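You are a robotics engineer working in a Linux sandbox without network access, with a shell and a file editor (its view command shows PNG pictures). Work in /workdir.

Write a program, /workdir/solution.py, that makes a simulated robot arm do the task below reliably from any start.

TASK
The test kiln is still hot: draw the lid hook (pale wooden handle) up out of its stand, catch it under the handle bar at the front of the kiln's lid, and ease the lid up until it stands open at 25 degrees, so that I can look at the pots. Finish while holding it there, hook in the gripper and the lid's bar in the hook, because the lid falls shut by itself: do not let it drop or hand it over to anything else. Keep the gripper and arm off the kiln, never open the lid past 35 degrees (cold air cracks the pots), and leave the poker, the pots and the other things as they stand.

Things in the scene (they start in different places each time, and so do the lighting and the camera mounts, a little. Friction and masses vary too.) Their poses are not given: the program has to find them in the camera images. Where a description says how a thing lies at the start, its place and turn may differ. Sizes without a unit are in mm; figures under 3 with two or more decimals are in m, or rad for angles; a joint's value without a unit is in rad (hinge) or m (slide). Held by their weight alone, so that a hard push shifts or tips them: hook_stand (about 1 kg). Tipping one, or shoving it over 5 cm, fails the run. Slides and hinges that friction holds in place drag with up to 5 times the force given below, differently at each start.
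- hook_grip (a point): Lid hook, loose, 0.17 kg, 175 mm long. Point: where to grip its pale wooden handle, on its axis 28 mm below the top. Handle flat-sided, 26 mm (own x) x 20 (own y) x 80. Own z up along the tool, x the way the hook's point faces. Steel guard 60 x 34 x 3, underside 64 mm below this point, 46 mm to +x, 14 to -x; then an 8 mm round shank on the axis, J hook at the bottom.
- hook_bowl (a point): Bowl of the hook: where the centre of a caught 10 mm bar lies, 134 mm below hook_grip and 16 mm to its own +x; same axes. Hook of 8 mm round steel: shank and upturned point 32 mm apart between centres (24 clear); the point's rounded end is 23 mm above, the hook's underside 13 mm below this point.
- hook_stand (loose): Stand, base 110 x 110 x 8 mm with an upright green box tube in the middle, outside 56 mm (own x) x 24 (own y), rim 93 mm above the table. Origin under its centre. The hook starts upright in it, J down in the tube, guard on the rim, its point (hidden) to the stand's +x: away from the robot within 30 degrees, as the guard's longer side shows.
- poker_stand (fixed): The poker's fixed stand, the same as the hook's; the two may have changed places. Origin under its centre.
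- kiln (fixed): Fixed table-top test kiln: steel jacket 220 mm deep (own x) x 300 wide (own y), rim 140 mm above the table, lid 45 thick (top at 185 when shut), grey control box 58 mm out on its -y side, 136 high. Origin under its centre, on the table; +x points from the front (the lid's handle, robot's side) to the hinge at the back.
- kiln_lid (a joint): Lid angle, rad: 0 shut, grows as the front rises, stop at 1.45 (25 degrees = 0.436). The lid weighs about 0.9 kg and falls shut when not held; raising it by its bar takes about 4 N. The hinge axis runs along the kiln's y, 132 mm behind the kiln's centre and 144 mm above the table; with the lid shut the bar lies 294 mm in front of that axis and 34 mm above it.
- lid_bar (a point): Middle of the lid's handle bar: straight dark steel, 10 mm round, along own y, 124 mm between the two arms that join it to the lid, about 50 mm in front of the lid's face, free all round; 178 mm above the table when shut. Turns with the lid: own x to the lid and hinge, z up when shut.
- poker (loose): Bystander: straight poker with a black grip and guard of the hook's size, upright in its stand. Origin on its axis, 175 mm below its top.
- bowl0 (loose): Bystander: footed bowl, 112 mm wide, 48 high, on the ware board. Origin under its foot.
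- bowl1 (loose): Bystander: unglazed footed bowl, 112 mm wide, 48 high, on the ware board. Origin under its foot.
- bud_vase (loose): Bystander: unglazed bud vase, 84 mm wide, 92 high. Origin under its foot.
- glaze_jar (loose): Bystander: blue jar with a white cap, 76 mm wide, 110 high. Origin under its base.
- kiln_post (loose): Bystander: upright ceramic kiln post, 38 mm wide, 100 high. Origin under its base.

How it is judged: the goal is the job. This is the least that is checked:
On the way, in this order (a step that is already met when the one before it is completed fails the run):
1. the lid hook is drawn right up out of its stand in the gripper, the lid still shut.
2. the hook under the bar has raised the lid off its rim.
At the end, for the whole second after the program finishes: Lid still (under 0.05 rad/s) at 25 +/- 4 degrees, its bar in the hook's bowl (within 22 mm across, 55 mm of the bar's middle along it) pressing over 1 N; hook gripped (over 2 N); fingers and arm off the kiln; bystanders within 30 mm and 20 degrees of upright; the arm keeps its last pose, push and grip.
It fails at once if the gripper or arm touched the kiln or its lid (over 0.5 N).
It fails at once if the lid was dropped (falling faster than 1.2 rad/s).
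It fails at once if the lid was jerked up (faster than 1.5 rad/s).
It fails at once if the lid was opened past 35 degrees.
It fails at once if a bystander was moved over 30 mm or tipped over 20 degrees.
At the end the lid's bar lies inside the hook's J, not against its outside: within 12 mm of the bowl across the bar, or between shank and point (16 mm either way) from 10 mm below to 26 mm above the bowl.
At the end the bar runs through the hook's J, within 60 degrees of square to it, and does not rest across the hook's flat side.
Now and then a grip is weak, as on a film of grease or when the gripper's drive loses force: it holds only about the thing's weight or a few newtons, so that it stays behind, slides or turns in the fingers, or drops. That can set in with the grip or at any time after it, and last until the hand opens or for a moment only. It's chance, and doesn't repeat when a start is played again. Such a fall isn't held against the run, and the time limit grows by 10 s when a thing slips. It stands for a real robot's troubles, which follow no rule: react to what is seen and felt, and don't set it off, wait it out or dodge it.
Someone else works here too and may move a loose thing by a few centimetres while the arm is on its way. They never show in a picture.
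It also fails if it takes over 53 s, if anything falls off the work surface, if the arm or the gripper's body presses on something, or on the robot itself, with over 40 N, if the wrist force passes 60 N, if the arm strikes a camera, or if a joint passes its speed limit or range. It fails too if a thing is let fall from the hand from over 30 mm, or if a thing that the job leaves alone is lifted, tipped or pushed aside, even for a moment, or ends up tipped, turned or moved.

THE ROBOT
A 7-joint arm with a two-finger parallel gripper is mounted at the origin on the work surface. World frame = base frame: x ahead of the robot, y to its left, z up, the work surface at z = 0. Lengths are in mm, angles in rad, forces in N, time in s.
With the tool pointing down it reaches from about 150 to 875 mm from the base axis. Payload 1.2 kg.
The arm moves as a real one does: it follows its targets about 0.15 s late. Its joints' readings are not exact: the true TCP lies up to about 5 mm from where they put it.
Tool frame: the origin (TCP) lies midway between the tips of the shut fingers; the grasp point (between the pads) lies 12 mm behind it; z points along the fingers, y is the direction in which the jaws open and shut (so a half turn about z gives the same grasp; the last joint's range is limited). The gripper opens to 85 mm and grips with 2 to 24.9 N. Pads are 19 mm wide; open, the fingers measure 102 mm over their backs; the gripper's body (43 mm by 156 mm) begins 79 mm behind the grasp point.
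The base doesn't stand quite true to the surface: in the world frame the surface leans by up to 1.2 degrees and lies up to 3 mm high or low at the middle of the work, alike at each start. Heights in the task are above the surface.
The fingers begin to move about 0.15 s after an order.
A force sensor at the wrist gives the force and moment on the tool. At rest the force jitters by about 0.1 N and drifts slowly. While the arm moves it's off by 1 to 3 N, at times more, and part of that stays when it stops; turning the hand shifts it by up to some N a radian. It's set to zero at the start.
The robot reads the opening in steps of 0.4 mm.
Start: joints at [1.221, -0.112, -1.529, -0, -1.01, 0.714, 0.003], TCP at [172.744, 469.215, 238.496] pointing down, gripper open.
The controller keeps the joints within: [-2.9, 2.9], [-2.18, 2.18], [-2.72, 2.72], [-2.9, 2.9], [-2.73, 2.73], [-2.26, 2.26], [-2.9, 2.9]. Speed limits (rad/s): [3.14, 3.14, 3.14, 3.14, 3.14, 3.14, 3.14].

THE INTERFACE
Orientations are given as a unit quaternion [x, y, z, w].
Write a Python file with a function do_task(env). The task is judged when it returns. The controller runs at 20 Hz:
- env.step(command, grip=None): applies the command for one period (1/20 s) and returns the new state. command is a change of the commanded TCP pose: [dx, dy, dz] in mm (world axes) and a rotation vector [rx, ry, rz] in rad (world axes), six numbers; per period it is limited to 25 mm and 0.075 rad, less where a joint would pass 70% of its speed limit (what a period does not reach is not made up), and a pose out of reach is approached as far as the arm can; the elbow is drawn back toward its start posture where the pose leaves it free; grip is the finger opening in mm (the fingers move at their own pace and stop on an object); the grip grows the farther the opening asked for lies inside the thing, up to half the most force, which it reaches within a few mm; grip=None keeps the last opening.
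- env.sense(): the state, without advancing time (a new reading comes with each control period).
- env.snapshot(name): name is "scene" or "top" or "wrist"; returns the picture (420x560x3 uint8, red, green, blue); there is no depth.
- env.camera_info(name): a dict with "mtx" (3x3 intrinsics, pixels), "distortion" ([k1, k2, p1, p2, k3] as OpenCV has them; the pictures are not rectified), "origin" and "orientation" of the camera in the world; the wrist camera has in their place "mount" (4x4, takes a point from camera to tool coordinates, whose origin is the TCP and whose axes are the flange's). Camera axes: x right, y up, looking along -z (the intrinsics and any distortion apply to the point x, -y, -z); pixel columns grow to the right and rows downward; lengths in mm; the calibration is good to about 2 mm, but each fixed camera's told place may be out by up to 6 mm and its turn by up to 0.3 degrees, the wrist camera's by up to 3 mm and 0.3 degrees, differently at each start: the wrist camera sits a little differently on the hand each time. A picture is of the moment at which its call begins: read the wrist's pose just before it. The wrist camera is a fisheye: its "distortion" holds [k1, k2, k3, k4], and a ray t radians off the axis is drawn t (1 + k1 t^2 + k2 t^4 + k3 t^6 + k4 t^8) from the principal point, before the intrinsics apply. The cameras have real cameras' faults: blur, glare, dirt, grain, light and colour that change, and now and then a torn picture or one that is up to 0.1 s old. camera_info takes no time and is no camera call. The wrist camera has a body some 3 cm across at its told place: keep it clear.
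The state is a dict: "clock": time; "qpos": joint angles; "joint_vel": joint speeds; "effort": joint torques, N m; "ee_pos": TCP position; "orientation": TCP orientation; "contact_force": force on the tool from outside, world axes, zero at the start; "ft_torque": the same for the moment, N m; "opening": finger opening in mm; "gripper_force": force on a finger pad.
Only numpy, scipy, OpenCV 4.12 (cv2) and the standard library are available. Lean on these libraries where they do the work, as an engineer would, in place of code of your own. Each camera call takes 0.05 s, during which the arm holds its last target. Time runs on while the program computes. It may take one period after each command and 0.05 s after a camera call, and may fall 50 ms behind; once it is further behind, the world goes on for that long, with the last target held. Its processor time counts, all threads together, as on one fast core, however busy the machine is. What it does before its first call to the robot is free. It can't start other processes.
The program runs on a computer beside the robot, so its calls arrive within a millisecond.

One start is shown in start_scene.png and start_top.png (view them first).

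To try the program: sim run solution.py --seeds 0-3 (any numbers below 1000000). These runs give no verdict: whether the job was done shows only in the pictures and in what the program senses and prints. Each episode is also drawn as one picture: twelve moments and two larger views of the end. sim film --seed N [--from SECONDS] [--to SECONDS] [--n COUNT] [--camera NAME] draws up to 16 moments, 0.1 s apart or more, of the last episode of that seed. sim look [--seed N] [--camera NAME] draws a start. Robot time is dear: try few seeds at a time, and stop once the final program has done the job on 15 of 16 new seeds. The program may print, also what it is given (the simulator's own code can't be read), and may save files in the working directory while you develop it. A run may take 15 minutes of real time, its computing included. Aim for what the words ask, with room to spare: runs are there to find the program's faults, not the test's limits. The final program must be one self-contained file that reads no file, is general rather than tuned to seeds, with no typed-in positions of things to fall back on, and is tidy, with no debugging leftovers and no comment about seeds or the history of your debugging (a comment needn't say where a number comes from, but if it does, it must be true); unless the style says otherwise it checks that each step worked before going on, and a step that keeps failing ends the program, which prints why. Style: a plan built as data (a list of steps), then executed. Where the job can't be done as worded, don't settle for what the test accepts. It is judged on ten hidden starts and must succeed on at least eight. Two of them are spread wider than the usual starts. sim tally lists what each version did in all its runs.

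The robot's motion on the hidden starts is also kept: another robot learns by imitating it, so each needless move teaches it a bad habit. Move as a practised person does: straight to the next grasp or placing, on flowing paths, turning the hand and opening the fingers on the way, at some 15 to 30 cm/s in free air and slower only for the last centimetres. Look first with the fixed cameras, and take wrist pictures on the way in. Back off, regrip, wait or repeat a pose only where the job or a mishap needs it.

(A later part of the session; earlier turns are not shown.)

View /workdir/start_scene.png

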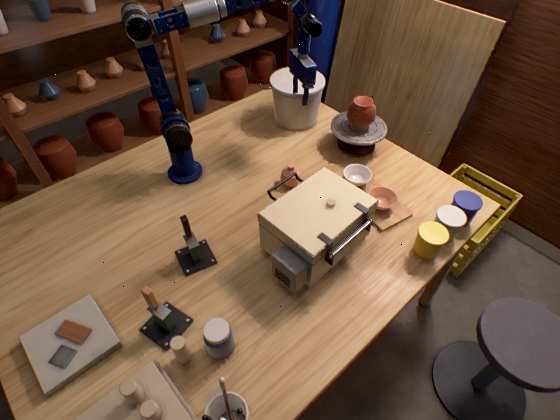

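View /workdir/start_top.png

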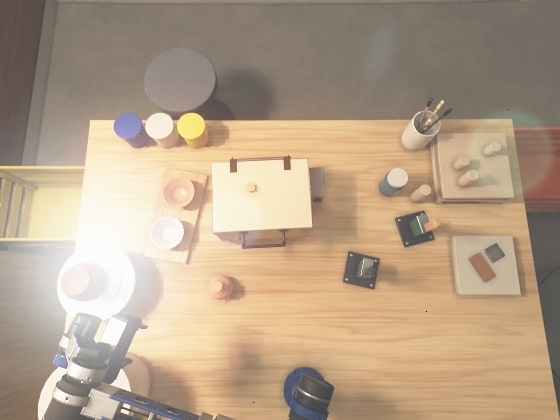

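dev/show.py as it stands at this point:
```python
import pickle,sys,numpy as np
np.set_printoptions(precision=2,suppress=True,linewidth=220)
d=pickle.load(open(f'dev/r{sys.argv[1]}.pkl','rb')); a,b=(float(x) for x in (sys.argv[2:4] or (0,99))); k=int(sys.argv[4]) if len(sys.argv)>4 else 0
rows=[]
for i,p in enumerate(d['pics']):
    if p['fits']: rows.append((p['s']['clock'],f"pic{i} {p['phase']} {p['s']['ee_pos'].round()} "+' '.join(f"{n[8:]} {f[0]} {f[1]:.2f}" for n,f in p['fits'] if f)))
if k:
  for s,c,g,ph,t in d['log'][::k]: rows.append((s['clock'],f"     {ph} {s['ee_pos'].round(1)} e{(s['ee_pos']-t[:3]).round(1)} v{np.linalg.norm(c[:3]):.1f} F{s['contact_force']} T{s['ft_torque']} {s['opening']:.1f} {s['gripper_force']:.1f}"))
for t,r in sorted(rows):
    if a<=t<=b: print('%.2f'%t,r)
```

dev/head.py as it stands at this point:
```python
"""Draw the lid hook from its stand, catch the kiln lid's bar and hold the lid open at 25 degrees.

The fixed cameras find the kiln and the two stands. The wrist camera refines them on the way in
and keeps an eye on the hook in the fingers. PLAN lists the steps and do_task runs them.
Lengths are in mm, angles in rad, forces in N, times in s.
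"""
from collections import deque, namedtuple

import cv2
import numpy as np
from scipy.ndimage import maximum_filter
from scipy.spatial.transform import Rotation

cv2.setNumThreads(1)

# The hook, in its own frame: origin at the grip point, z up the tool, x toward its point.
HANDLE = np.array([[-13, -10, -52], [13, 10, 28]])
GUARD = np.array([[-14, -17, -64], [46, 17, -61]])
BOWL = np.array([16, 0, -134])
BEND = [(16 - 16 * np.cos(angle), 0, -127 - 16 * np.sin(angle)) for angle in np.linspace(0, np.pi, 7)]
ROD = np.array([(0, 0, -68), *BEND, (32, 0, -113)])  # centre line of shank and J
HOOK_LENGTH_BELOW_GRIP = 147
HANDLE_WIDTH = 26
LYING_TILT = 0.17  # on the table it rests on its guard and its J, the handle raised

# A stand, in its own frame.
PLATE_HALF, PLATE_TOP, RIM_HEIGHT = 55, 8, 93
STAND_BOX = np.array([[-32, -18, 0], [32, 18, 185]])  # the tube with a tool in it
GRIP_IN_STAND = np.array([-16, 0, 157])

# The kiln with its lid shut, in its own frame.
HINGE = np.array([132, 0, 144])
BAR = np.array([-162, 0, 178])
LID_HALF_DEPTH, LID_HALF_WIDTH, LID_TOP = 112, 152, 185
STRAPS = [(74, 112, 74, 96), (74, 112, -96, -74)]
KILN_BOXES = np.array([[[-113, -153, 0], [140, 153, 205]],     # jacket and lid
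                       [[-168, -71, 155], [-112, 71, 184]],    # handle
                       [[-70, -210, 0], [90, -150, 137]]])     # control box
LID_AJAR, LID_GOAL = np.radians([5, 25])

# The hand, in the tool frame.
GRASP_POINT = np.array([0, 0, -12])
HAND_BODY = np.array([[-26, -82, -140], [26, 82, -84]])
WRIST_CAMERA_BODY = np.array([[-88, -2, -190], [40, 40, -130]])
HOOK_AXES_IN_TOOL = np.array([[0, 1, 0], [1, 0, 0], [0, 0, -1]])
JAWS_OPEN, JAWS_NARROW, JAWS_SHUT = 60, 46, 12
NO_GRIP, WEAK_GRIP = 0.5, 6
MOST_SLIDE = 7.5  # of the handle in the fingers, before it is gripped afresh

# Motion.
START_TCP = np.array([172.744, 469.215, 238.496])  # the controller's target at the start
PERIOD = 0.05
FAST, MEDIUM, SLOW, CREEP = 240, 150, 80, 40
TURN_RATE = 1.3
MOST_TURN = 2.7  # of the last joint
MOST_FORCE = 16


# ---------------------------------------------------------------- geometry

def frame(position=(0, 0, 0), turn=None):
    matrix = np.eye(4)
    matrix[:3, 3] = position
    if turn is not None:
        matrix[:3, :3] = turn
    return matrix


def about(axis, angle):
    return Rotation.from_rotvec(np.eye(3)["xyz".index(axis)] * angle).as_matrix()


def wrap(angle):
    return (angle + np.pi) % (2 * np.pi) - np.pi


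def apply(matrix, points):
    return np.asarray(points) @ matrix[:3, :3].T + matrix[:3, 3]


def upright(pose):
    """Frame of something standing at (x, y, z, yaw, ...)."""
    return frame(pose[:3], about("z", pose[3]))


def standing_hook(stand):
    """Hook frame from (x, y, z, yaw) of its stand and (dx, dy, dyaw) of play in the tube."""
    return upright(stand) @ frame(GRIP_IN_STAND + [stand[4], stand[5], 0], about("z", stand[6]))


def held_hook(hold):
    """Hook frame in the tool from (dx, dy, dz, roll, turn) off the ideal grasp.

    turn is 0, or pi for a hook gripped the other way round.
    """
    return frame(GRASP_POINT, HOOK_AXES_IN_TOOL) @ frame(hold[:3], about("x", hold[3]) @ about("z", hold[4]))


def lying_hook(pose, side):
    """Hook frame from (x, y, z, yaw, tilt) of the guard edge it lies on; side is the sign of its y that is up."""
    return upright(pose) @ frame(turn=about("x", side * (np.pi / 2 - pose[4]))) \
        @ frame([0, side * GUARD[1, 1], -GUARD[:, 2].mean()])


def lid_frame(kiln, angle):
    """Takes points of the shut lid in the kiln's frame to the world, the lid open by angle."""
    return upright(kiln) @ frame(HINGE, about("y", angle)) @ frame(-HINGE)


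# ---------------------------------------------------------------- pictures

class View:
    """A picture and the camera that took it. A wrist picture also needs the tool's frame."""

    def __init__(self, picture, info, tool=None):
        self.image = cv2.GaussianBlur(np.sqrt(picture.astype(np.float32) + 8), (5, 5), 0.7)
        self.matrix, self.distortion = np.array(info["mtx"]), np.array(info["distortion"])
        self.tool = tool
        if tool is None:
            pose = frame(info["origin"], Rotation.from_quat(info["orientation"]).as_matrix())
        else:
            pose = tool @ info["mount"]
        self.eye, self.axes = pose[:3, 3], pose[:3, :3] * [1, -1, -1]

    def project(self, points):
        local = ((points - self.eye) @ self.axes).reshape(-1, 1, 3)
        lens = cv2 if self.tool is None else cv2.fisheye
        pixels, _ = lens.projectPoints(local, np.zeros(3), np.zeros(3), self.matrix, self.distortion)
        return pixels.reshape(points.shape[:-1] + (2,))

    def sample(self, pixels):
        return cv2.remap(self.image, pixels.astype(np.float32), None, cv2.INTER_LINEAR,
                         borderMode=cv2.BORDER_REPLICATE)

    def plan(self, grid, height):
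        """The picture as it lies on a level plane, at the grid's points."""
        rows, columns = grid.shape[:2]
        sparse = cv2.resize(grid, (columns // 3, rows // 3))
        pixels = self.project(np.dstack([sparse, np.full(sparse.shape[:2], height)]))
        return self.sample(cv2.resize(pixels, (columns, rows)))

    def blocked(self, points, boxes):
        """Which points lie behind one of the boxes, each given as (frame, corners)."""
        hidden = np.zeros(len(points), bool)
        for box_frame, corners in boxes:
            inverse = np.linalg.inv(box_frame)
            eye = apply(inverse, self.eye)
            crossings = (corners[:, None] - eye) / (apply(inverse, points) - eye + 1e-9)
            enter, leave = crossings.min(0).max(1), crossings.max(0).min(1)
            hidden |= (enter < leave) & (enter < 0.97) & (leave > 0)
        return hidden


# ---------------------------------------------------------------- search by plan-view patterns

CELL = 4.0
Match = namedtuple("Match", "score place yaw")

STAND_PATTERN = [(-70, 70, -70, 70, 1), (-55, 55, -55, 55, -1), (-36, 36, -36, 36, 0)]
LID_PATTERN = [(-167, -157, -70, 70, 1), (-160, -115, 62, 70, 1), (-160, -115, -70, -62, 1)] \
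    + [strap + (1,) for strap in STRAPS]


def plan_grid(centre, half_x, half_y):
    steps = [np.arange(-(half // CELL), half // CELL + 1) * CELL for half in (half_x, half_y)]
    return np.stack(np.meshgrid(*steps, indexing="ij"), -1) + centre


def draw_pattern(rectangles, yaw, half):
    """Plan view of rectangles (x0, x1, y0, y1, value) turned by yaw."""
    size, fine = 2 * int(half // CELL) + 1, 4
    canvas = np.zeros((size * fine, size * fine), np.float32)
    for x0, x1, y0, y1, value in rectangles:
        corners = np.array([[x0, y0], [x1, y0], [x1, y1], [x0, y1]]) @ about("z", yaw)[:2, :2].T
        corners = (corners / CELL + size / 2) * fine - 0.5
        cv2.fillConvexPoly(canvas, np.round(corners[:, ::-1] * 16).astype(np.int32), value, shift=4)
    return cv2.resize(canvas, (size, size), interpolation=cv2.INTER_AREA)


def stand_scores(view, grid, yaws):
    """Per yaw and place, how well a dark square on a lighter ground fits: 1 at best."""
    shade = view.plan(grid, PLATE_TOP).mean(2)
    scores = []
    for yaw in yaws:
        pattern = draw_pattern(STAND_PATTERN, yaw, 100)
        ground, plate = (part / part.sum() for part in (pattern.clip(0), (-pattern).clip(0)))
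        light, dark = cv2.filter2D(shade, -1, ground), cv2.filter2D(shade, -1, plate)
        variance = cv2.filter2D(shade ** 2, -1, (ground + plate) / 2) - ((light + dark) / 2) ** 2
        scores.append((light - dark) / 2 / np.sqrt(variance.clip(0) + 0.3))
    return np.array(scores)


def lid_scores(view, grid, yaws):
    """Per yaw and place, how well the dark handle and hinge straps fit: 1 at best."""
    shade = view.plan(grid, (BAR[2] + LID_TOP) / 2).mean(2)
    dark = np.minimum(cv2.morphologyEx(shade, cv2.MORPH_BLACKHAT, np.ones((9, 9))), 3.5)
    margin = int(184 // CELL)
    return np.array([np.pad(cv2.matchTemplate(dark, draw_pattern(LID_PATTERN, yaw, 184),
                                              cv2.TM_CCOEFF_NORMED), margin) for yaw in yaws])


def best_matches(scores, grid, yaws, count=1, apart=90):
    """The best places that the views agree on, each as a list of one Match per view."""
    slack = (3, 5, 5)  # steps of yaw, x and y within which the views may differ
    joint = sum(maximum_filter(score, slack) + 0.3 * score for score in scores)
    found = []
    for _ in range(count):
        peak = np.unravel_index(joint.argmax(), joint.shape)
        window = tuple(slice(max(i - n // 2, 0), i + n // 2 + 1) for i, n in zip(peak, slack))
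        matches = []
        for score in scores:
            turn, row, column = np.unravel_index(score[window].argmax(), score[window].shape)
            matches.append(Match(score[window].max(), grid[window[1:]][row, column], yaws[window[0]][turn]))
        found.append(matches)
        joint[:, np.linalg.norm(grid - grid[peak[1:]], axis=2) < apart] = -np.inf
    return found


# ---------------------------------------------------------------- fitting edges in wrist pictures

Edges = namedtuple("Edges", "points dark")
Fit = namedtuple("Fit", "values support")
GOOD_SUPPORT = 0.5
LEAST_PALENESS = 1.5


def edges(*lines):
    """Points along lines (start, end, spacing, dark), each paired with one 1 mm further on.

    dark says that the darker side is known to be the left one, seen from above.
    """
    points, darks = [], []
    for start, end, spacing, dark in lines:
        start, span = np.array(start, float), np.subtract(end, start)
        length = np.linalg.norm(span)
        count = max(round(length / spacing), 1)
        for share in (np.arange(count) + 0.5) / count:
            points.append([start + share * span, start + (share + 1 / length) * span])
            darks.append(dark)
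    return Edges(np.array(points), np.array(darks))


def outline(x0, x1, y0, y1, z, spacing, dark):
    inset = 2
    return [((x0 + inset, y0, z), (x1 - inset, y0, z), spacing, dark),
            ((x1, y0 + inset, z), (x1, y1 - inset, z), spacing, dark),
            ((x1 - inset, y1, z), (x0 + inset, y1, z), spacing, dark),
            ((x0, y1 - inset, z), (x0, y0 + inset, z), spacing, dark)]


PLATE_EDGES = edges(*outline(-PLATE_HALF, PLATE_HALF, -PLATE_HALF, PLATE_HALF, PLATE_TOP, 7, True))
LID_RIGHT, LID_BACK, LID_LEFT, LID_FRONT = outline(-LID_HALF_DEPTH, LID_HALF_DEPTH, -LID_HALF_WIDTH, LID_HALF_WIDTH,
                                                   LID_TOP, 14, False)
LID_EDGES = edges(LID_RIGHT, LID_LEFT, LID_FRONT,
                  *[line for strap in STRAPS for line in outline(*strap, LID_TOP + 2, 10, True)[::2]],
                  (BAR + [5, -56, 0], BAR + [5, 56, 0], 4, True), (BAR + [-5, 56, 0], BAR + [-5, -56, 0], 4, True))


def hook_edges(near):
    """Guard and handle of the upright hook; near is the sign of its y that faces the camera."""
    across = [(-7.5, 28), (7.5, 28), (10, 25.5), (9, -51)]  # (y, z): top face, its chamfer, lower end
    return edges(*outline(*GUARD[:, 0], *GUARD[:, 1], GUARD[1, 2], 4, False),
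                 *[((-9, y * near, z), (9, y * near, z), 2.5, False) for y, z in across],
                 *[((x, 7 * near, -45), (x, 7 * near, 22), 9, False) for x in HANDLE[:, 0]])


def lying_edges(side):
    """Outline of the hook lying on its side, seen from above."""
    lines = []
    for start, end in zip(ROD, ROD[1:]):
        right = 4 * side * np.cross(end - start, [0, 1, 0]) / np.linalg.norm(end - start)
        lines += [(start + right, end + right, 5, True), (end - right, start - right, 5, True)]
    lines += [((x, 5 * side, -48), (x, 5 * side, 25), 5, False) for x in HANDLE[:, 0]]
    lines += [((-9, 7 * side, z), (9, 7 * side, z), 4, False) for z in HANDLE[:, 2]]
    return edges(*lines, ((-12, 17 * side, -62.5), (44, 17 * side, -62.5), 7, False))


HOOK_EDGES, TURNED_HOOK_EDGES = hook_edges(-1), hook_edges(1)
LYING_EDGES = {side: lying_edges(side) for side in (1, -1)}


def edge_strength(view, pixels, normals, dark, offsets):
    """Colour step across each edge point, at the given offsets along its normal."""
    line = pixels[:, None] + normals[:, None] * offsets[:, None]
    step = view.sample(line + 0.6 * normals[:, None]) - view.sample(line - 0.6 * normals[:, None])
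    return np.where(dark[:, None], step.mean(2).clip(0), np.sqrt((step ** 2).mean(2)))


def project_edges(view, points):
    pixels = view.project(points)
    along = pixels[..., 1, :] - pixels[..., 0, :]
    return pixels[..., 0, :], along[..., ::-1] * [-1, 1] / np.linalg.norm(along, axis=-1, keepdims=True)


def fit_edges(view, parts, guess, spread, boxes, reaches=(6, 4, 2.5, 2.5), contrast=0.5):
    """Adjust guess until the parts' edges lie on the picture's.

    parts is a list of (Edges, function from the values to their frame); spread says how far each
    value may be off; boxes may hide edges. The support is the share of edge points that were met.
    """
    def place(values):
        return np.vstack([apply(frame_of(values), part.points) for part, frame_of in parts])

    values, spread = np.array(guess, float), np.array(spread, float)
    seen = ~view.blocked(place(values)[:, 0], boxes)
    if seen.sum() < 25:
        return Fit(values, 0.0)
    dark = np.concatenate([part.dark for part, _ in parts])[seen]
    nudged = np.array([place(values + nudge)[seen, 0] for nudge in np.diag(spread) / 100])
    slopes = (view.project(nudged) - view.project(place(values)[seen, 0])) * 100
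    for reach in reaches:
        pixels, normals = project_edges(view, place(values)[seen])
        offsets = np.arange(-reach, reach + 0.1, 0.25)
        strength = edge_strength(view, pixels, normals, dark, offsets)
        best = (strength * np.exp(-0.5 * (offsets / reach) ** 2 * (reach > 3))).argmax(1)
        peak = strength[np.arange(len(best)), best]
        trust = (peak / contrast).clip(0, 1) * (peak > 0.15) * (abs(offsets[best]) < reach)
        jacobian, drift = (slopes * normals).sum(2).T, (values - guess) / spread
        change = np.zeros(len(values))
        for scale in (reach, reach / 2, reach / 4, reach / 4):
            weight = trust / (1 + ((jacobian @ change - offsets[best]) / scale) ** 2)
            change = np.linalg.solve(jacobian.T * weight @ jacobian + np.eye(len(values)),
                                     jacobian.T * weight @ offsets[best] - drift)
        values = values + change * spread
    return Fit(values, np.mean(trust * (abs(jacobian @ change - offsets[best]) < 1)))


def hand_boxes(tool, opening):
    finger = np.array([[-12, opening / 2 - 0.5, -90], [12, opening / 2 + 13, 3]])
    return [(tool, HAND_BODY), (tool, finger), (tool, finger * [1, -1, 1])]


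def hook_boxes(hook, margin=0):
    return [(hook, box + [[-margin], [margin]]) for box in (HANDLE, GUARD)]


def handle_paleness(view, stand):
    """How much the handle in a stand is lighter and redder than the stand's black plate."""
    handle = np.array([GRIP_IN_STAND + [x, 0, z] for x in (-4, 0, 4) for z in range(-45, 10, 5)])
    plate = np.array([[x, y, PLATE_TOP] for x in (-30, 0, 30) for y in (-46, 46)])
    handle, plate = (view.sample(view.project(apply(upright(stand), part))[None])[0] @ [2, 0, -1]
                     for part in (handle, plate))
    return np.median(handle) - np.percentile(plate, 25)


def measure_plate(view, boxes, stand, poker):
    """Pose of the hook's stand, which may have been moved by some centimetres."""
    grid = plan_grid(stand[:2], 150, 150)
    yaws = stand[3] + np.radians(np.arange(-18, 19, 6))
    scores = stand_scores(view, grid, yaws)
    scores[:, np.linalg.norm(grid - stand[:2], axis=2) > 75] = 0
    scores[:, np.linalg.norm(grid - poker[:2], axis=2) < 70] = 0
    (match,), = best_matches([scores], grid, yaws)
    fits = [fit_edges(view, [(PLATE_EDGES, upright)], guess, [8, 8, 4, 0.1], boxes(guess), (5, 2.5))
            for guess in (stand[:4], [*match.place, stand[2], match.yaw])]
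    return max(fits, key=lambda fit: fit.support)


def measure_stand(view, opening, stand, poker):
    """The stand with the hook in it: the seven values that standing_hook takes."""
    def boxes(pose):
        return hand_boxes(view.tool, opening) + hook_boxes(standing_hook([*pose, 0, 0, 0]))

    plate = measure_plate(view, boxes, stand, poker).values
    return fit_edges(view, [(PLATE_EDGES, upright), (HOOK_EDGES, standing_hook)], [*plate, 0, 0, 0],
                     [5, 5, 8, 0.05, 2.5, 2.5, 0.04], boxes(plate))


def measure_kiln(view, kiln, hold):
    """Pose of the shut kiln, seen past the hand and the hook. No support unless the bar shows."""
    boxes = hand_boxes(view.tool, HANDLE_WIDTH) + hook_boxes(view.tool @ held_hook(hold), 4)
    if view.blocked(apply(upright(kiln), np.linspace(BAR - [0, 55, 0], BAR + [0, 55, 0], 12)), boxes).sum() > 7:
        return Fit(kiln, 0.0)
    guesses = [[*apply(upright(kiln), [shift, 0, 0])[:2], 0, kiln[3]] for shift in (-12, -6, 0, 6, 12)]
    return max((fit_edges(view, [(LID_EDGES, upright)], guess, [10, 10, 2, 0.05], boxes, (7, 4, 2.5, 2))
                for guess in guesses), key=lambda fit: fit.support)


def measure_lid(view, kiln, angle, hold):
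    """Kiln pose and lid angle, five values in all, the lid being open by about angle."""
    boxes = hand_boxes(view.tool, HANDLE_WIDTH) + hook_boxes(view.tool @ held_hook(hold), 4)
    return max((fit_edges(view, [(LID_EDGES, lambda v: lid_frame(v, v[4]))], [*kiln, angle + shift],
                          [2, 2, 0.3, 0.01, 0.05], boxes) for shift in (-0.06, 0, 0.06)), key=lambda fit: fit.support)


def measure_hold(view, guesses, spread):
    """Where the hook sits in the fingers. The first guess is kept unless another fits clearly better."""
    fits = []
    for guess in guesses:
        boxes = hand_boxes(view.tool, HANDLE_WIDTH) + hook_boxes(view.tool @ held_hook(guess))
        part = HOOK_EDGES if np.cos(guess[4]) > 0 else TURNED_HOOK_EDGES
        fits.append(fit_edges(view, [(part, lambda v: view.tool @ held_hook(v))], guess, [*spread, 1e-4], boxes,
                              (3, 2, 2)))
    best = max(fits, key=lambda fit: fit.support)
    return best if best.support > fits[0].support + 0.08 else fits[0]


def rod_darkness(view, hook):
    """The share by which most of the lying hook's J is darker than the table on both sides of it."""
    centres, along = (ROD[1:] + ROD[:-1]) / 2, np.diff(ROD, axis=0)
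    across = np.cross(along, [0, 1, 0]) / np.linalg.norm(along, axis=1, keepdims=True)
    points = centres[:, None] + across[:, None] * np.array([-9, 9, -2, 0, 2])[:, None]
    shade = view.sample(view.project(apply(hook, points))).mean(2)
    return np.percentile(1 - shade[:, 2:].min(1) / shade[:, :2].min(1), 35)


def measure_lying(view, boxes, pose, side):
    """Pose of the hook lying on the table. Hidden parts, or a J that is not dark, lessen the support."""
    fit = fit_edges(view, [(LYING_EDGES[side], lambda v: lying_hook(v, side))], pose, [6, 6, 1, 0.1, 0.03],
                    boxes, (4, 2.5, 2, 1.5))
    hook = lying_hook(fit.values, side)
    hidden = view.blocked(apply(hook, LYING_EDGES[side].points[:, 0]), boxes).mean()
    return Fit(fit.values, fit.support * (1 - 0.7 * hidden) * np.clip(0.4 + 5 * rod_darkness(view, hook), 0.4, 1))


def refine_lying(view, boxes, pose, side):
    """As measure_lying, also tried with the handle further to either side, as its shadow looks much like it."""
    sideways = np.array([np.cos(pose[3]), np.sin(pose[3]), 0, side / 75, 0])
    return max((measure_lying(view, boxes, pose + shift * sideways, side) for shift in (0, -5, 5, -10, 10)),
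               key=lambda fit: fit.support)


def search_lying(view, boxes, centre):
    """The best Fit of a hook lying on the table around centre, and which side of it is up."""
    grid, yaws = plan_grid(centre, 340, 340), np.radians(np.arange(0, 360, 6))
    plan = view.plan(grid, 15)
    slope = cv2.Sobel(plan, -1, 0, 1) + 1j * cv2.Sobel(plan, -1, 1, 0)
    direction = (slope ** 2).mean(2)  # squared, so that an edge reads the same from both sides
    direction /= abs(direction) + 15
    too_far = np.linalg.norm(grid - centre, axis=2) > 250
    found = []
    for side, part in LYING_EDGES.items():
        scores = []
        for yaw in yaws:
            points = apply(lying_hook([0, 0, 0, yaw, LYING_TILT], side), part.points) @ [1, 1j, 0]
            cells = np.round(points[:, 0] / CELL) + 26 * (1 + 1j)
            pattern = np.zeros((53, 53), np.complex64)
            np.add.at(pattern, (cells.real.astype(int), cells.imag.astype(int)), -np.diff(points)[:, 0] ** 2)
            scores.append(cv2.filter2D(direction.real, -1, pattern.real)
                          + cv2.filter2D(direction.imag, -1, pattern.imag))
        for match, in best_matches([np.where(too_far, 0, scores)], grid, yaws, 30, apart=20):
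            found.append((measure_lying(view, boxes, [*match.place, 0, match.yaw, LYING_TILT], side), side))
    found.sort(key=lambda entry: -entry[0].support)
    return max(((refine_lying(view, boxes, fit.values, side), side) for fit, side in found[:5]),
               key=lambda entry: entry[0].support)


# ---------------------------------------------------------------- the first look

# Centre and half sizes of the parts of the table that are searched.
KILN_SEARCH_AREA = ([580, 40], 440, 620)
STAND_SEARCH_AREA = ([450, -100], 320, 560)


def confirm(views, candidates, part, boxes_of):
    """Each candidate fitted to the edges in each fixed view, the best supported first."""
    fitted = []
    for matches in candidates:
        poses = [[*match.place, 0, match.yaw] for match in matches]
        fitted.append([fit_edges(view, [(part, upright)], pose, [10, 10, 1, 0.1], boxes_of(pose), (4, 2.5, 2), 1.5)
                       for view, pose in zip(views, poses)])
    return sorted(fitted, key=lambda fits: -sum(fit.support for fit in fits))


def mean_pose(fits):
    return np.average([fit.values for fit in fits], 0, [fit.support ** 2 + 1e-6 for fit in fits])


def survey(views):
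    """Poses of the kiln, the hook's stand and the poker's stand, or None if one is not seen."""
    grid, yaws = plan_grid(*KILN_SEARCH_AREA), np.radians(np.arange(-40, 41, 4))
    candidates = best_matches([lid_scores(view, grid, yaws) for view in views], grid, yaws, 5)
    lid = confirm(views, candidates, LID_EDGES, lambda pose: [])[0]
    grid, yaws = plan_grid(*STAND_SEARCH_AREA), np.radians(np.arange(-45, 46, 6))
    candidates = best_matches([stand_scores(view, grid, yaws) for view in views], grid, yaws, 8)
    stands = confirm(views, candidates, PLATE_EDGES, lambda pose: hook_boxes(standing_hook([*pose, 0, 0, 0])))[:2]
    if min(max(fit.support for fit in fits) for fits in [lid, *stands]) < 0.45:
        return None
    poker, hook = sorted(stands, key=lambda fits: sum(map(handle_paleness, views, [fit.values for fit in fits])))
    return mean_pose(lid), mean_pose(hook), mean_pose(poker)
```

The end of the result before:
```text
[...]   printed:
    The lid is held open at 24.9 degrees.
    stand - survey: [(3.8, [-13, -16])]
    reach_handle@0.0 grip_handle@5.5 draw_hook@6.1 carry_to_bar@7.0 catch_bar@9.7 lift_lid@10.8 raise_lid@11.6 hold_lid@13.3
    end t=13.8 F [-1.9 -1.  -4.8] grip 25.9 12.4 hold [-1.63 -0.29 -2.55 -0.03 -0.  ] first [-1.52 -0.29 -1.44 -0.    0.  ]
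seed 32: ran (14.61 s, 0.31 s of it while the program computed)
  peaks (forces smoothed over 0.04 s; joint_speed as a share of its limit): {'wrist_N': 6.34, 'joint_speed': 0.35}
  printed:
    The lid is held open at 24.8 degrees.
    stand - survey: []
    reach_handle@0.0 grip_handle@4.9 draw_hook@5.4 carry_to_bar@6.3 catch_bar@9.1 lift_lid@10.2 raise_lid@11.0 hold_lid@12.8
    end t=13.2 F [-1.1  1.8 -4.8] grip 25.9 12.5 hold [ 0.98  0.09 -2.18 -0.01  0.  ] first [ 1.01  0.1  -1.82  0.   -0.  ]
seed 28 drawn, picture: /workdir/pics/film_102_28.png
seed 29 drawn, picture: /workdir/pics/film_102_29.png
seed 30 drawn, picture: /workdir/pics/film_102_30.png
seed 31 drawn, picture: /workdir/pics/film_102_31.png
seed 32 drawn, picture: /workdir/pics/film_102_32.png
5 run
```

```bash
cd /workdir && python3 dev/show.py 31 0 6 | cut -c1-220; sim film --seed 31 --from 0 --to 5.5 --n 6 --camera top
```

```text
3.60 pic6 reach_handle [ 369. -104.  253.] stand [ 453.05 -323.68   -2.75   -0.33    0.35    0.23   -0.01] 0.76
3.80 pic7 reach_handle [ 381. -140.  254.] stand [ 445.3  -336.06   -2.54   -0.39    0.37   -0.03   -0.  ] 0.82
4.00 pic8 reach_handle [ 395. -189.  254.] stand [ 452.7  -322.99    0.05   -0.33   -0.31    1.8     0.  ] 0.77
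4.20 pic9 reach_handle [ 407. -234.  254.] stand [ 453.21 -322.59   -2.58   -0.32   -0.43   -0.07    0.  ] 0.77
4.40 pic10 reach_handle [ 422. -277.  248.] stand [ 453.39 -322.21   -4.34   -0.33   -0.17    1.19   -0.02] 0.85
4.60 pic11 reach_handle [ 432. -305.  228.] stand [ 453.24 -322.12   -1.67   -0.32   -0.28    0.59    0.  ] 0.87
4.80 pic12 reach_handle [ 438. -315.  204.] stand [ 453.36 -322.23   -0.98   -0.32   -0.44    0.18    0.01] 0.91
5.00 pic13 reach_handle [ 439. -316.  186.] stand [ 453.5  -321.74   -2.13   -0.32   -0.37    0.06    0.01] 0.87
5.20 pic14 reach_handle [ 441. -314.  172.] stand [ 453.6  -321.86   -1.5    -0.33   -0.18   -0.05    0.01] 0.90
5.40 pic15 reach_handle [ 439. -316.  156.] stand [ 453.75 -321.84   -0.82   -0.32   -0.28   -0.41    0.  ] 0.84
picture: /workdir/pics/part_2_31.png
```

View /workdir/pics/film_102_28.png

```bash
cd /workdir && python3 - <<'P'
import pickle
d=pickle.load(open('dev/r28.pkl','rb')); print(d.keys())
P
cat dev/rec_tail.py; sim --help; sim tally --help
```

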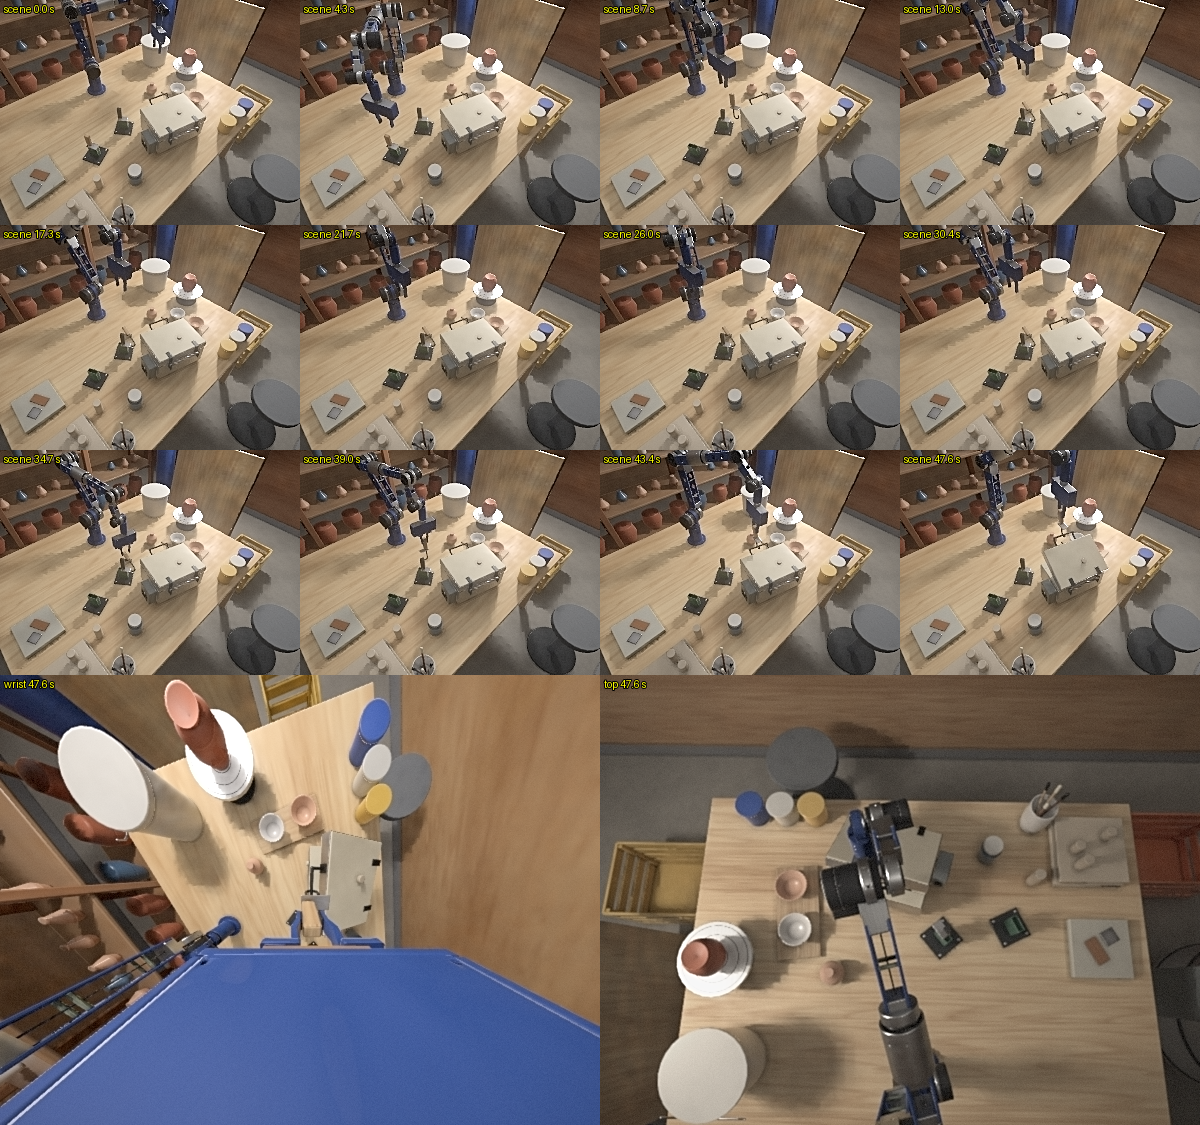

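```text
dict_keys(['log', 'pics', 'kiln', 'stand', 'poker'])


# ---- dev recorder
import pickle, traceback, time as _time
_do=do_task
class _Env:
    def __init__(s,env): s.e=env; s.log=[]; s.pics=[]; s.ev=[]; s.job=None; s.phase=''; s.t0=0; s.inject=None
    def sense(s): return s.e.sense()
    def camera_info(s,n): return s.e.camera_info(n)
    def snapshot(s,n):
        st=s.e.sense(); im=s.e.snapshot(n); s.pics.append(dict(n=n,img=im,info=s.e.camera_info(n),s=st,phase=s.phase,fits=[])); return im
    def step(s,c,grip=None):
        if s.inject: grip=s.inject(s,grip)
        st=s.e.step(c,grip); s.log.append((st,np.array(c),grip,s.phase,np.mean(s.job.arm.trail,0))); return st
_E=[None]
def _wrap(name):
    f=globals()[name]
    def g(*a,**k):
        r=f(*a,**k); _E[0].pics[-1]['fits'].append((name,tuple(r) if r is not None else None)); return r
    globals()[name]=g
for _n in [n for n in list(globals()) if n.startswith('measure_') and n not in ('measure_plate',)]: _wrap(_n)
import sys
_SV=[];_sv=survey
def survey(v):
    r=_sv(v); _SV.append(r); return r
def do_task(env):
    e=_E[0]=_Env(env); e.inject=globals().get('INJECT')
    names={s.action.__name__ for s in PLAN+FROM_TABLE}|{'let_go','lift_clear'}|{'back_off','put_back','unhook','lower_lid'}|set(globals().get('EXTRA',[]))
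    init=Job.__init__
    def ini(self,env): init(self,env); e.job=self
    Job.__init__=ini
    fo=Arm.send
    def send(self):
        f=sys._getframe()
        while f:
            if f.f_code.co_name in names:
                if e.phase!=f.f_code.co_name: e.phase=f.f_code.co_name; e.t0=self.state['clock']; e.ev.append('%s@%.1f'%(e.phase,e.t0))
                break
            f=f.f_back
        fo(self)
    Arm.send=send
    try: _do(e)
    except Exception: print(traceback.format_exc())
    s=env.sense(); j=e.job
    S=[(p['s']['clock'],f[0]) for p in e.pics for n,f in p['fits'] if n=='measure_stand']; print('stand - survey:',[(round(t,1),(v[:2]-_SV[0][1][:2]).round().astype(int).tolist()) for t,v in S if np.linalg.norm(v[:2]-_SV[0][1][:2])>16])
    print(' '.join(e.ev))
    print('end t=%.1f'%s['clock'],'F',s['contact_force'].round(1),'grip %.1f %.1f'%(s['opening'],s['gripper_force']),'hold',j.hold and j.hold.values.round(2),'first',j.first_hold is not None and j.first_hold.round(2))
    for n in ['wrist','scene','top']: e.snapshot(n)
    k='%.2f'%env.camera_info('scene')['origin'][0]; print('KEY',k)
    for p in e.pics[6:-84]: p['img']=None
    pickle.dump(dict(log=e.log,pics=e.pics,kiln=j.kiln.values,stand=j.stand.values,poker=j.poker),open('/workdir/dev/r_%s.pkl'%k,'wb'))
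usage: sim [-h] {run,look,film,tally} ...

positional arguments:
  {run,look,film,tally}

options:
  -h, --help            show this help message and exit
usage: sim tally [-h] [program]

positional arguments:
  program

options:
  -h, --help  show this help message and exit
```

```bash
cd /workdir && python3 - <<'P'
import pickle,cv2,numpy as np
rows=[]
for s in range(28,33):
    d=pickle.load(open(f'dev/r{s}.pkl','rb')); r=[]
    for n in ('top','scene'):
        P=[p['img'] for p in d['pics'] if p['n']==n and p['img'] is not None]
        a,b=(cv2.cvtColor(x,cv2.COLOR_RGB2GRAY).astype(float) for x in (P[0],P[-1]))
        b*=np.median(a)/np.median(b)
        r.append(np.dstack([a,a,b]).clip(0,255).astype(np.uint8))
    rows.append(np.hstack(r))
cv2.imwrite('dev/z.png',np.vstack(rows[:3])); cv2.imwrite('dev/z2.png',np.vstack(rows[3:]))
P
```

View /workdir/dev/z.png

View /workdir/dev/z2.png

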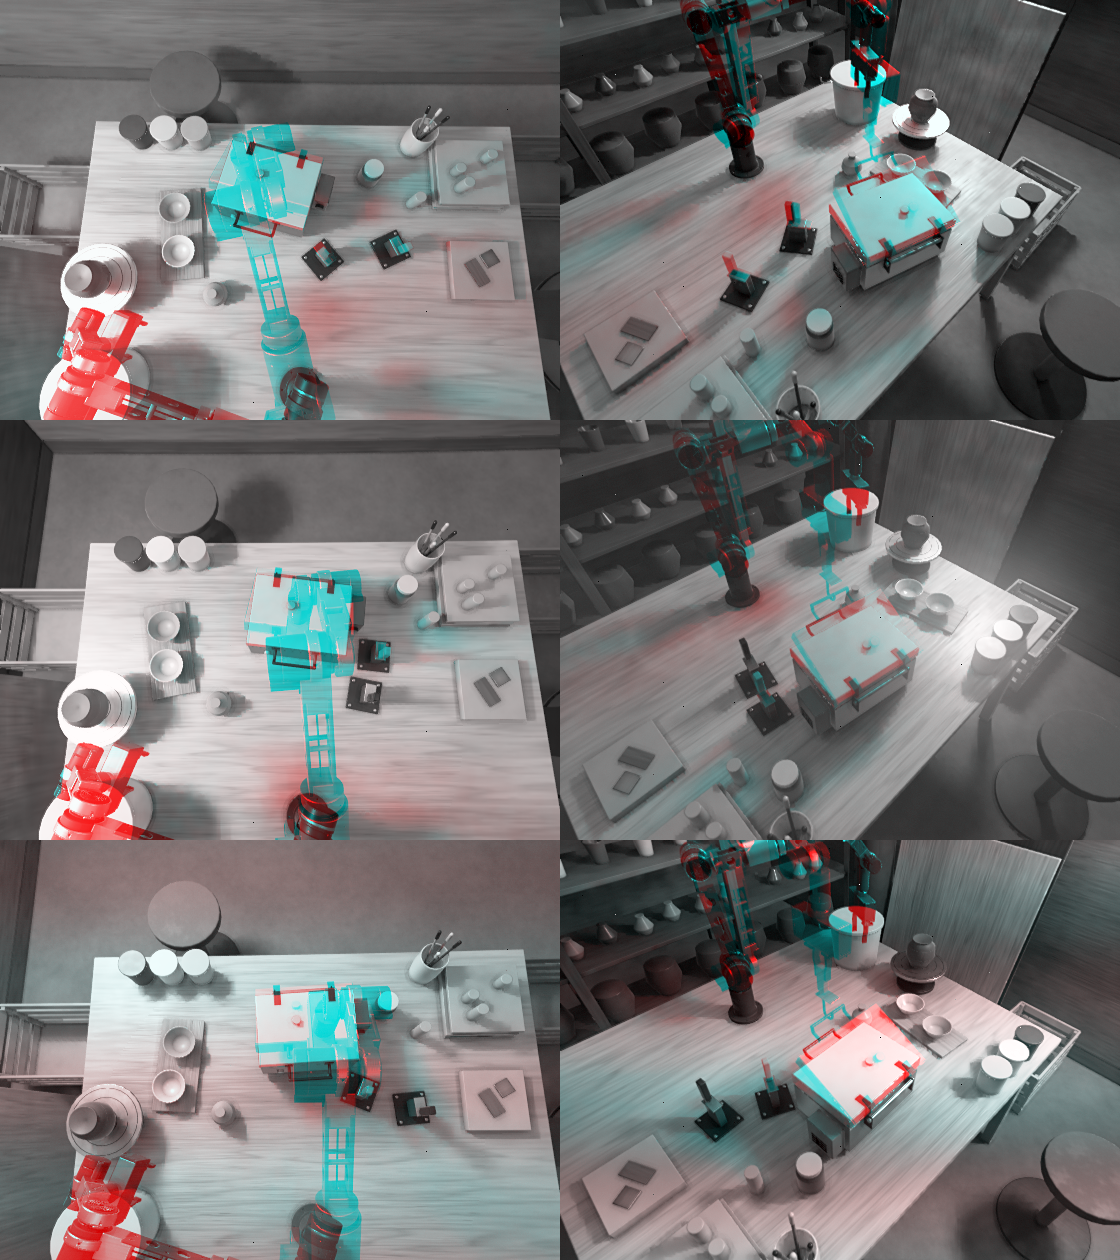

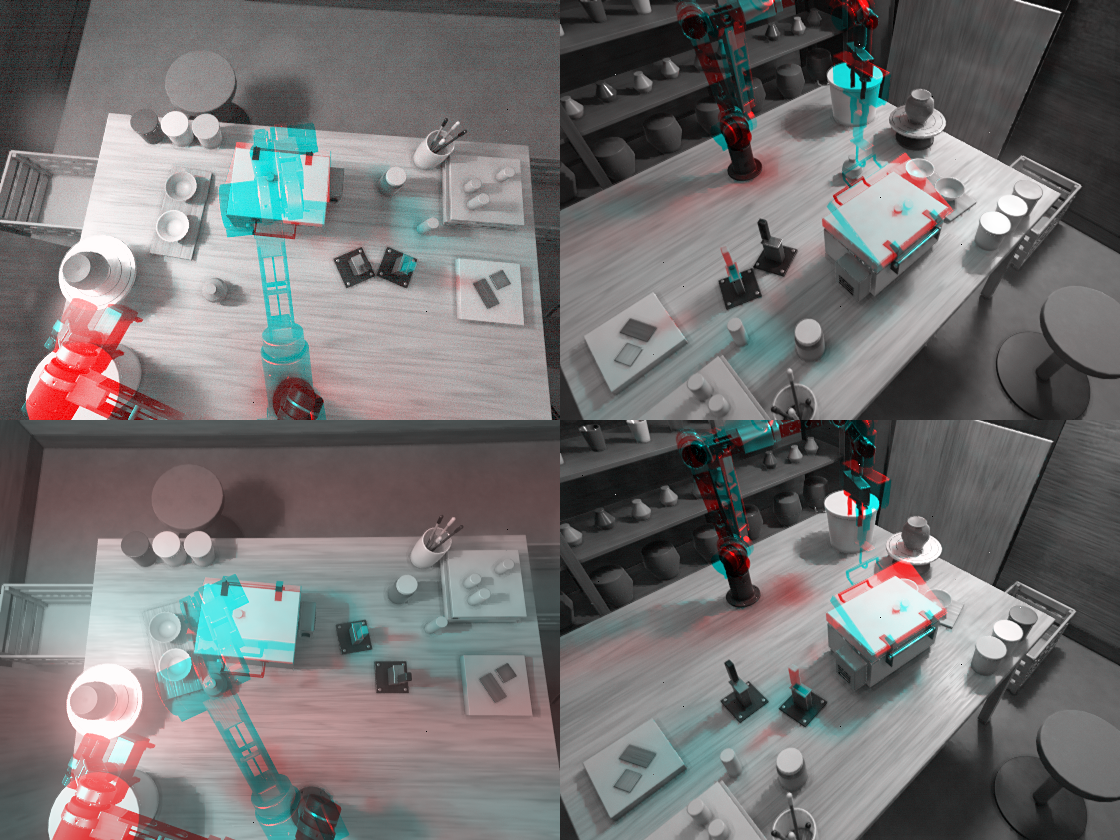

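```bash
cd /workdir && sim film --seed 28 --from 8.4 --to 9.6 --n 8 --camera scene; sim film --seed 28 --from 33.5 --to 41 --n 16 --camera scene; python3 dev/show.py 28 33 41 4 | grep -v pic | cut -c1-200
```

```text
picture: /workdir/pics/part_3_28.png
picture: /workdir/pics/part_4_28.png
33.05      reach_fallen [297.5  48.3 216.2] e[ 1.3 -0.5 25.8] v7.5 F[ 0.78  0.61 -0.03] T[-0.01 -0.02  0.01] 46.1 0.0
33.35      reach_fallen [297.   48.8 168.9] e[ 0.2 -0.3 23.5] v10.0 F[-1.11  0.05  0.63] T[0.01 0.   0.01] 46.1 0.0
33.60      reach_fallen [296.1  49.3 134.2] e[-0.5 -0.2 17.6] v6.7 F[0.65 0.1  0.96] T[0. 0. 0.] 46.1 0.0
33.85      reach_fallen [296.9  50.  108.3] e[ 0.3  0.5 11.8] v4.0 F[ 0.11  1.26 -0.54] T[ 0.01 -0.03  0.01] 46.1 0.0
34.15      reach_fallen [295.8  50.   83.3] e[-1.2  0.6 10.7] v6.5 F[-0.04 -0.93 -0.08] T[ 0.   -0.    0.01] 46.1 0.0
34.40      reach_fallen [295.6  50.   63.7] e[-1.6  0.8 11.2] v5.5 F[-0.78  0.56 -0.49] T[-0.   -0.    0.01] 46.1 0.0
34.65      reach_fallen [296.3  50.   43.4] e[-1.3  1.  10.9] v4.0 F[-1.13 -0.33  0.06] T[ 0.01 -0.01  0.01] 46.1 0.0
34.95      reach_fallen [296.9  49.2  20.4] e[-1.1  0.9  5.2] v3.3 F[-0.17 -0.45  0.13] T[ 0.01 -0.    0.01] 46.1 0.0
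35.20      grip_fallen [297.3  48.8  13.4] e[-0.8  0.5 -1.2] v0.0 F[-0.6   0.07  0.05] T[ 0.01 -0.02  0.01] 46.1 0.0
35.40      grip_fallen [297.5  48.9  13.2] e[-0.4  0.5 -1.5] v0.0 F[-0.39 -0.25  0.41] T[ 0.   -0.02  0.01] 37.8 0.0
35.60      hang_hook [297.5  48.8  13.1] e[-0.4  0.4 -3.5] v1.3 F[-0.53  0.16  0.62] T[ 0.01 -0.07  0.01] 25.9 12.3
35.80      hang_hook [293.3  47.8  14.9] e[ -4.6  -0.5 -13. ] v3.5 F[-0.6   0.85 -1.99] T[0.04 0.03 0.02] 25.9 12.3
36.00      hang_hook [296.   48.2  27.3] e[-1.9 -0.1 -7.3] v0.7 F[-0.38  0.86 -1.87] T[0.04 0.05 0.01] 25.9 12.4
36.20      hang_hook [300.1  48.9  33.2] e[ 2.2  0.6 -1.4] v0.0 F[-0.13 -0.46 -1.25] T[0.02 0.01 0.02] 25.9 12.4
36.40      hang_hook [299.7  48.9  33.6] e[ 1.7  0.5 -1. ] v0.0 F[-0.35 -0.42 -1.27] T[0.03 0.01 0.02] 25.9 8.8
36.60      hang_hook [299.3  48.9  33.7] e[ 1.4  0.6 -0.9] v0.0 F[-0.45 -0.32 -1.38] T[0.03 0.01 0.01] 25.9 5.3
36.80      hang_hook [299.2  48.9  33.8] e[ 1.3  0.6 -0.8] v0.0 F[-0.31 -0.24 -1.4 ] T[0.03 0.02 0.01] 25.9 4.0
37.00      hang_hook [299.2  48.9  33.9] e[ 1.3  0.6 -0.7] v0.0 F[-0.33 -0.22 -1.26] T[0.02 0.01 0.01] 25.9 3.5
37.20      hang_hook [299.2  48.9  34.4] e[ 1.2  0.5 -4.2] v2.0 F[-0.4  -0.38 -1.59] T[ 0.01 -0.    0.01] 25.9 3.2
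37.40      hang_hook [299.1  48.8  41.9] e[  1.2   0.4 -10.7] v4.0 F[-0.36 -0.16 -1.49] T[ 0.02 -0.01  0.02] 25.9 3.2
37.60      hang_hook [299.4  48.8  57. ] e[  1.5   0.5 -11.7] v4.0 F[-0.29  0.27 -1.67] T[ 0.02 -0.01  0.02] 25.9 3.2
37.80      hang_hook [299.3  48.9  72.9] e[  1.4   0.5 -11.8] v4.0 F[-0.09  0.11 -0.78] T[ 0.02 -0.01  0.02] 25.9 3.2
38.00      hang_hook [299.2  48.9  88.8] e[  1.3   0.5 -11.9] v4.0 F[-0.23  0.45 -2.01] T[ 0.01 -0.01  0.01] 25.9 3.2
38.20      hang_hook [299.1  48.9 104.7] e[  1.2   0.5 -11.9] v4.0 F[-1.2  -0.1  -1.99] T[ 0.02 -0.    0.01] 25.9 3.2
38.40      hang_hook [299.1  48.9 120.7] e[  1.2   0.5 -11.7] v3.7 F[-0.7  -0.61 -2.11] T[ 0.02 -0.    0.02] 25.9 3.2
38.60      hang_hook [298.8  48.8 134.4] e[ 0.8  0.4 -6.2] v1.1 F[-0.61  0.76 -1.64] T[0.04 0.03 0.01] 25.9 3.1
38.80      hang_hook [300.1  49.  139.6] e[ 2.2  0.7 -1.4] v0.0 F[-0.29  0.2  -1.7 ] T[ 0.04 -0.06  0.01] 25.9 3.2
39.00      hang_hook [298.3  48.7 140.1] e[ 0.4  0.3 -0.9] v0.0 F[-0.28  0.05 -1.86] T[0.02 0.01 0.01] 25.9 3.2
39.20      hang_hook [299.4  48.9 140.2] e[ 1.5  0.5 -0.8] v0.0 F[-0.45  0.01 -1.97] T[ 0.03 -0.03  0.01] 25.9 2.5
39.40      hang_hook [299.4  48.9 140.2] e[ 1.5  0.5 -0.8] v0.0 F[-0.28 -0.02 -1.74] T[ 0.03 -0.02  0.01] 25.9 2.2
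39.60      hang_hook [298.9  48.9 140.3] e[ 1.   0.5 -0.7] v0.0 F[-0.16 -0.1  -2.11] T[ 0.03 -0.    0.01] 25.9 1.8
39.80      hang_hook [299.   48.9 140.4] e[ 1.1  0.5 -0.6] v0.0 F[-0.36  0.03 -1.84] T[ 0.02 -0.01  0.01] 25.9 1.8
40.23      carry_to_bar [298.9  48.9 140.5] e[  1.    0.5 -12.5] v5.0 F[-0.02  0.19 -2.07] T[ 0.03 -0.03  0.01] 25.9 12.4
40.42      carry_to_bar [298.3  48.8 159.7] e[  0.4   0.4 -35.3] v15.0 F[-0.6  -0.51 -1.95] T[ 0.03 -0.01  0.  ] 25.9 12.5
40.67      carry_to_bar [298.   49.  216.9] e[ -4.9  -3.7 -35.4] v10.7 F[-1.42 -0.79 -2.68] T[-0.01  0.11  0.01] 25.9 12.4
40.92      carry_to_bar [311.7  59.2 266.7] e[-14.2 -13.3 -11.2] v10.8 F[ 0.22  0.97 -0.34] T[ 0.01 -0.01  0.02] 25.9 12.4
```

View /workdir/pics/part_3_28.png

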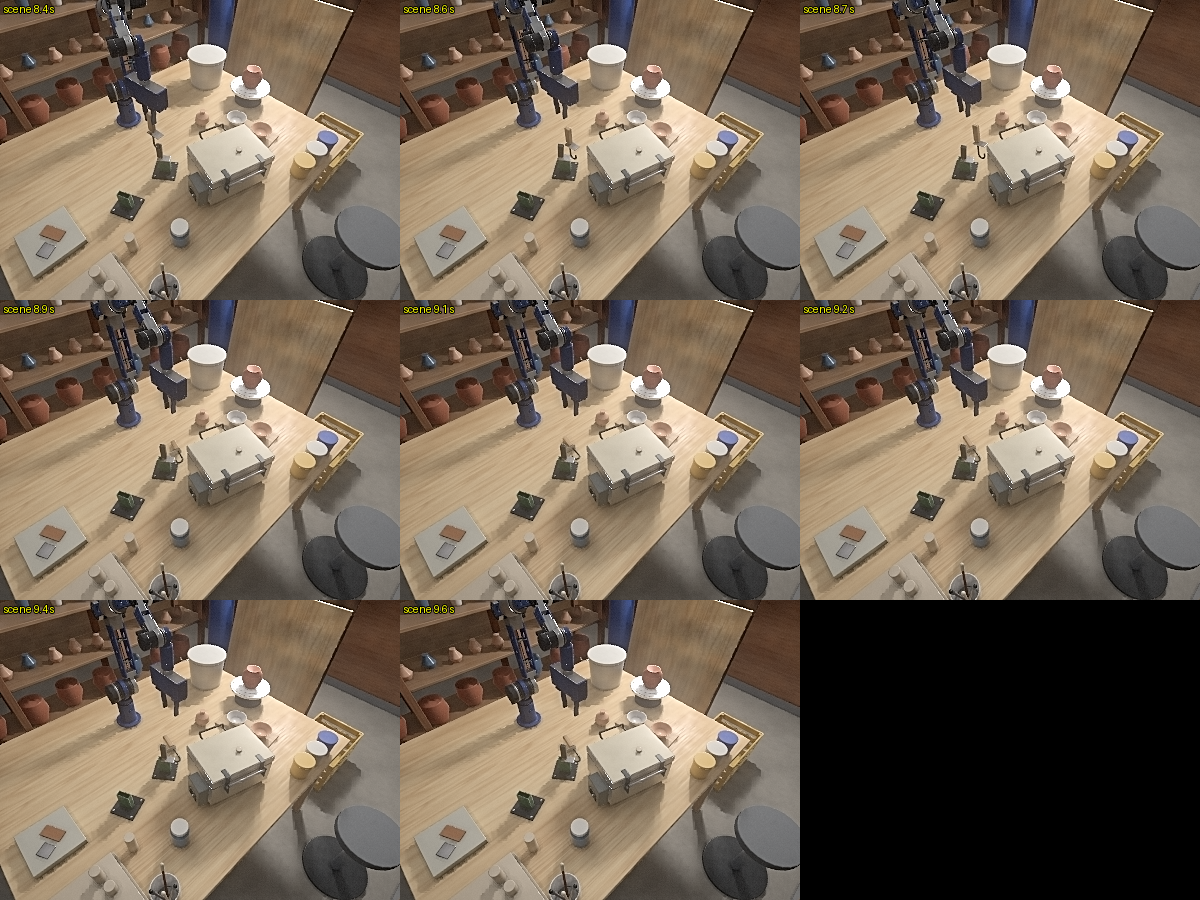

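```bash
cd /workdir && sed -i 's/^LID_RIGHT, LID_BACK, LID_LEFT, LID_FRONT = outline(-LID_HALF_DEPTH, LID_HALF_DEPTH, -LID_HALF_WIDTH, LID_HALF_WIDTH,$/LID_RIGHT, _, LID_LEFT, LID_FRONT = outline(-LID_HALF_DEPTH, LID_HALF_DEPTH, -LID_HALF_WIDTH, LID_HALF_WIDTH,/; s/^                                                   LID_TOP, 14, False)/                                            LID_TOP, 14, False)/' dev/head.py && grep -n -A3 "seed 27" dev/all.log | head -20; grep -n "27:" ~/.bash_history 2>/dev/null | tail -3; python3 dev/show.py 27 0 12 2 | grep -v pic | awk '{print $1,$2,$(NF-1),$NF}' | tail -50 | tr '\n' ';'
```

```text
475:seed 27: stopped at 0.98 s: the program stopped with an error, or used up its computing time (0.98 s, 0.53 s of it while the program computed)
476-  peaks (forces smoothed over 0.04 s; joint_speed as a share of its limit): {'wrist_N': 0.22, 'joint_speed': 0.0}
477-  printed:
478-    Traceback (most recent call last):
--
641:seed 27: ran (23.36 s, 1.16 s of it while the program computed)
642-  peaks (forces smoothed over 0.04 s; joint_speed as a share of its limit): {'wrist_N': 35.04, 'joint_speed': 0.41}
643-  printed:
644-    Could not lift the lid off its rim: the hook moved in the fingers. Trying again.
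--
655:seed 27 drawn, picture: /workdir/pics/film_97_27.png
656-4 run
657-seed 28: ran (47.63 s, 7.58 s of it while the program computed)
658-  peaks (forces smoothed over 0.04 s; joint_speed as a share of its limit): {'wrist_N': 7.16, 'joint_speed': 0.43}
5.56 reach_handle 60.1 0.0;5.66 grip_handle 60.1 0.0;5.76 grip_handle 57.2 0.0;5.86 grip_handle 46.1 0.0;5.96 grip_handle 33.1 0.0;6.06 grip_handle 25.9 12.4;6.26 draw_hook 25.9 12.4;6.41 draw_hook 25.9 12.4;6.56 draw_hook 25.9 12.4;6.71 draw_hook 25.9 12.4;6.86 draw_hook 25.9 12.4;7.01 draw_hook 25.9 12.4;7.16 carry_to_bar 25.9 12.4;7.26 carry_to_bar 25.9 12.4;7.36 carry_to_bar 25.9 12.4;7.51 carry_to_bar 25.9 12.4;7.61 carry_to_bar 25.9 12.4;7.71 carry_to_bar 25.9 12.4;7.81 carry_to_bar 25.9 12.4;7.96 carry_to_bar 25.9 12.4;8.06 carry_to_bar 25.9 12.4;8.16 carry_to_bar 25.9 12.4;8.31 carry_to_bar 25.9 12.4;8.41 carry_to_bar 25.9 12.4;8.51 carry_to_bar 25.9 12.4;8.61 carry_to_bar 25.9 12.4;8.76 carry_to_bar 25.9 12.4;8.86 carry_to_bar 25.9 12.4;8.96 carry_to_bar 25.9 12.4;9.11 carry_to_bar 25.9 12.4;9.21 carry_to_bar 25.9 12.4;9.31 carry_to_bar 25.9 12.4;9.41 carry_to_bar 25.9 12.4;9.56 carry_to_bar 25.9 12.4;9.71 carry_to_bar 25.9 12.4;9.86 carry_to_bar 25.9 12.4;10.01 carry_to_bar 25.9 12.4;10.16 carry_to_bar 25.9 12.4;10.31 catch_bar 25.9 12.4;10.46 catch_bar 25.9 12.4;10.61 catch_bar 25.9 12.4;10.76 catch_bar 25.9 1.8;10.91 catch_bar 25.9 1.5;11.06 catch_bar 25.9 1.4;11.21 catch_bar 25.9 1.5;11.36 catch_bar 25.9 1.4;11.51 lift_lid 25.9 1.4;11.66 lift_lid 25.9 1.4;11.81 lift_lid 25.9 1.4;11.96 lift_lid 25.9 1.4;
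```

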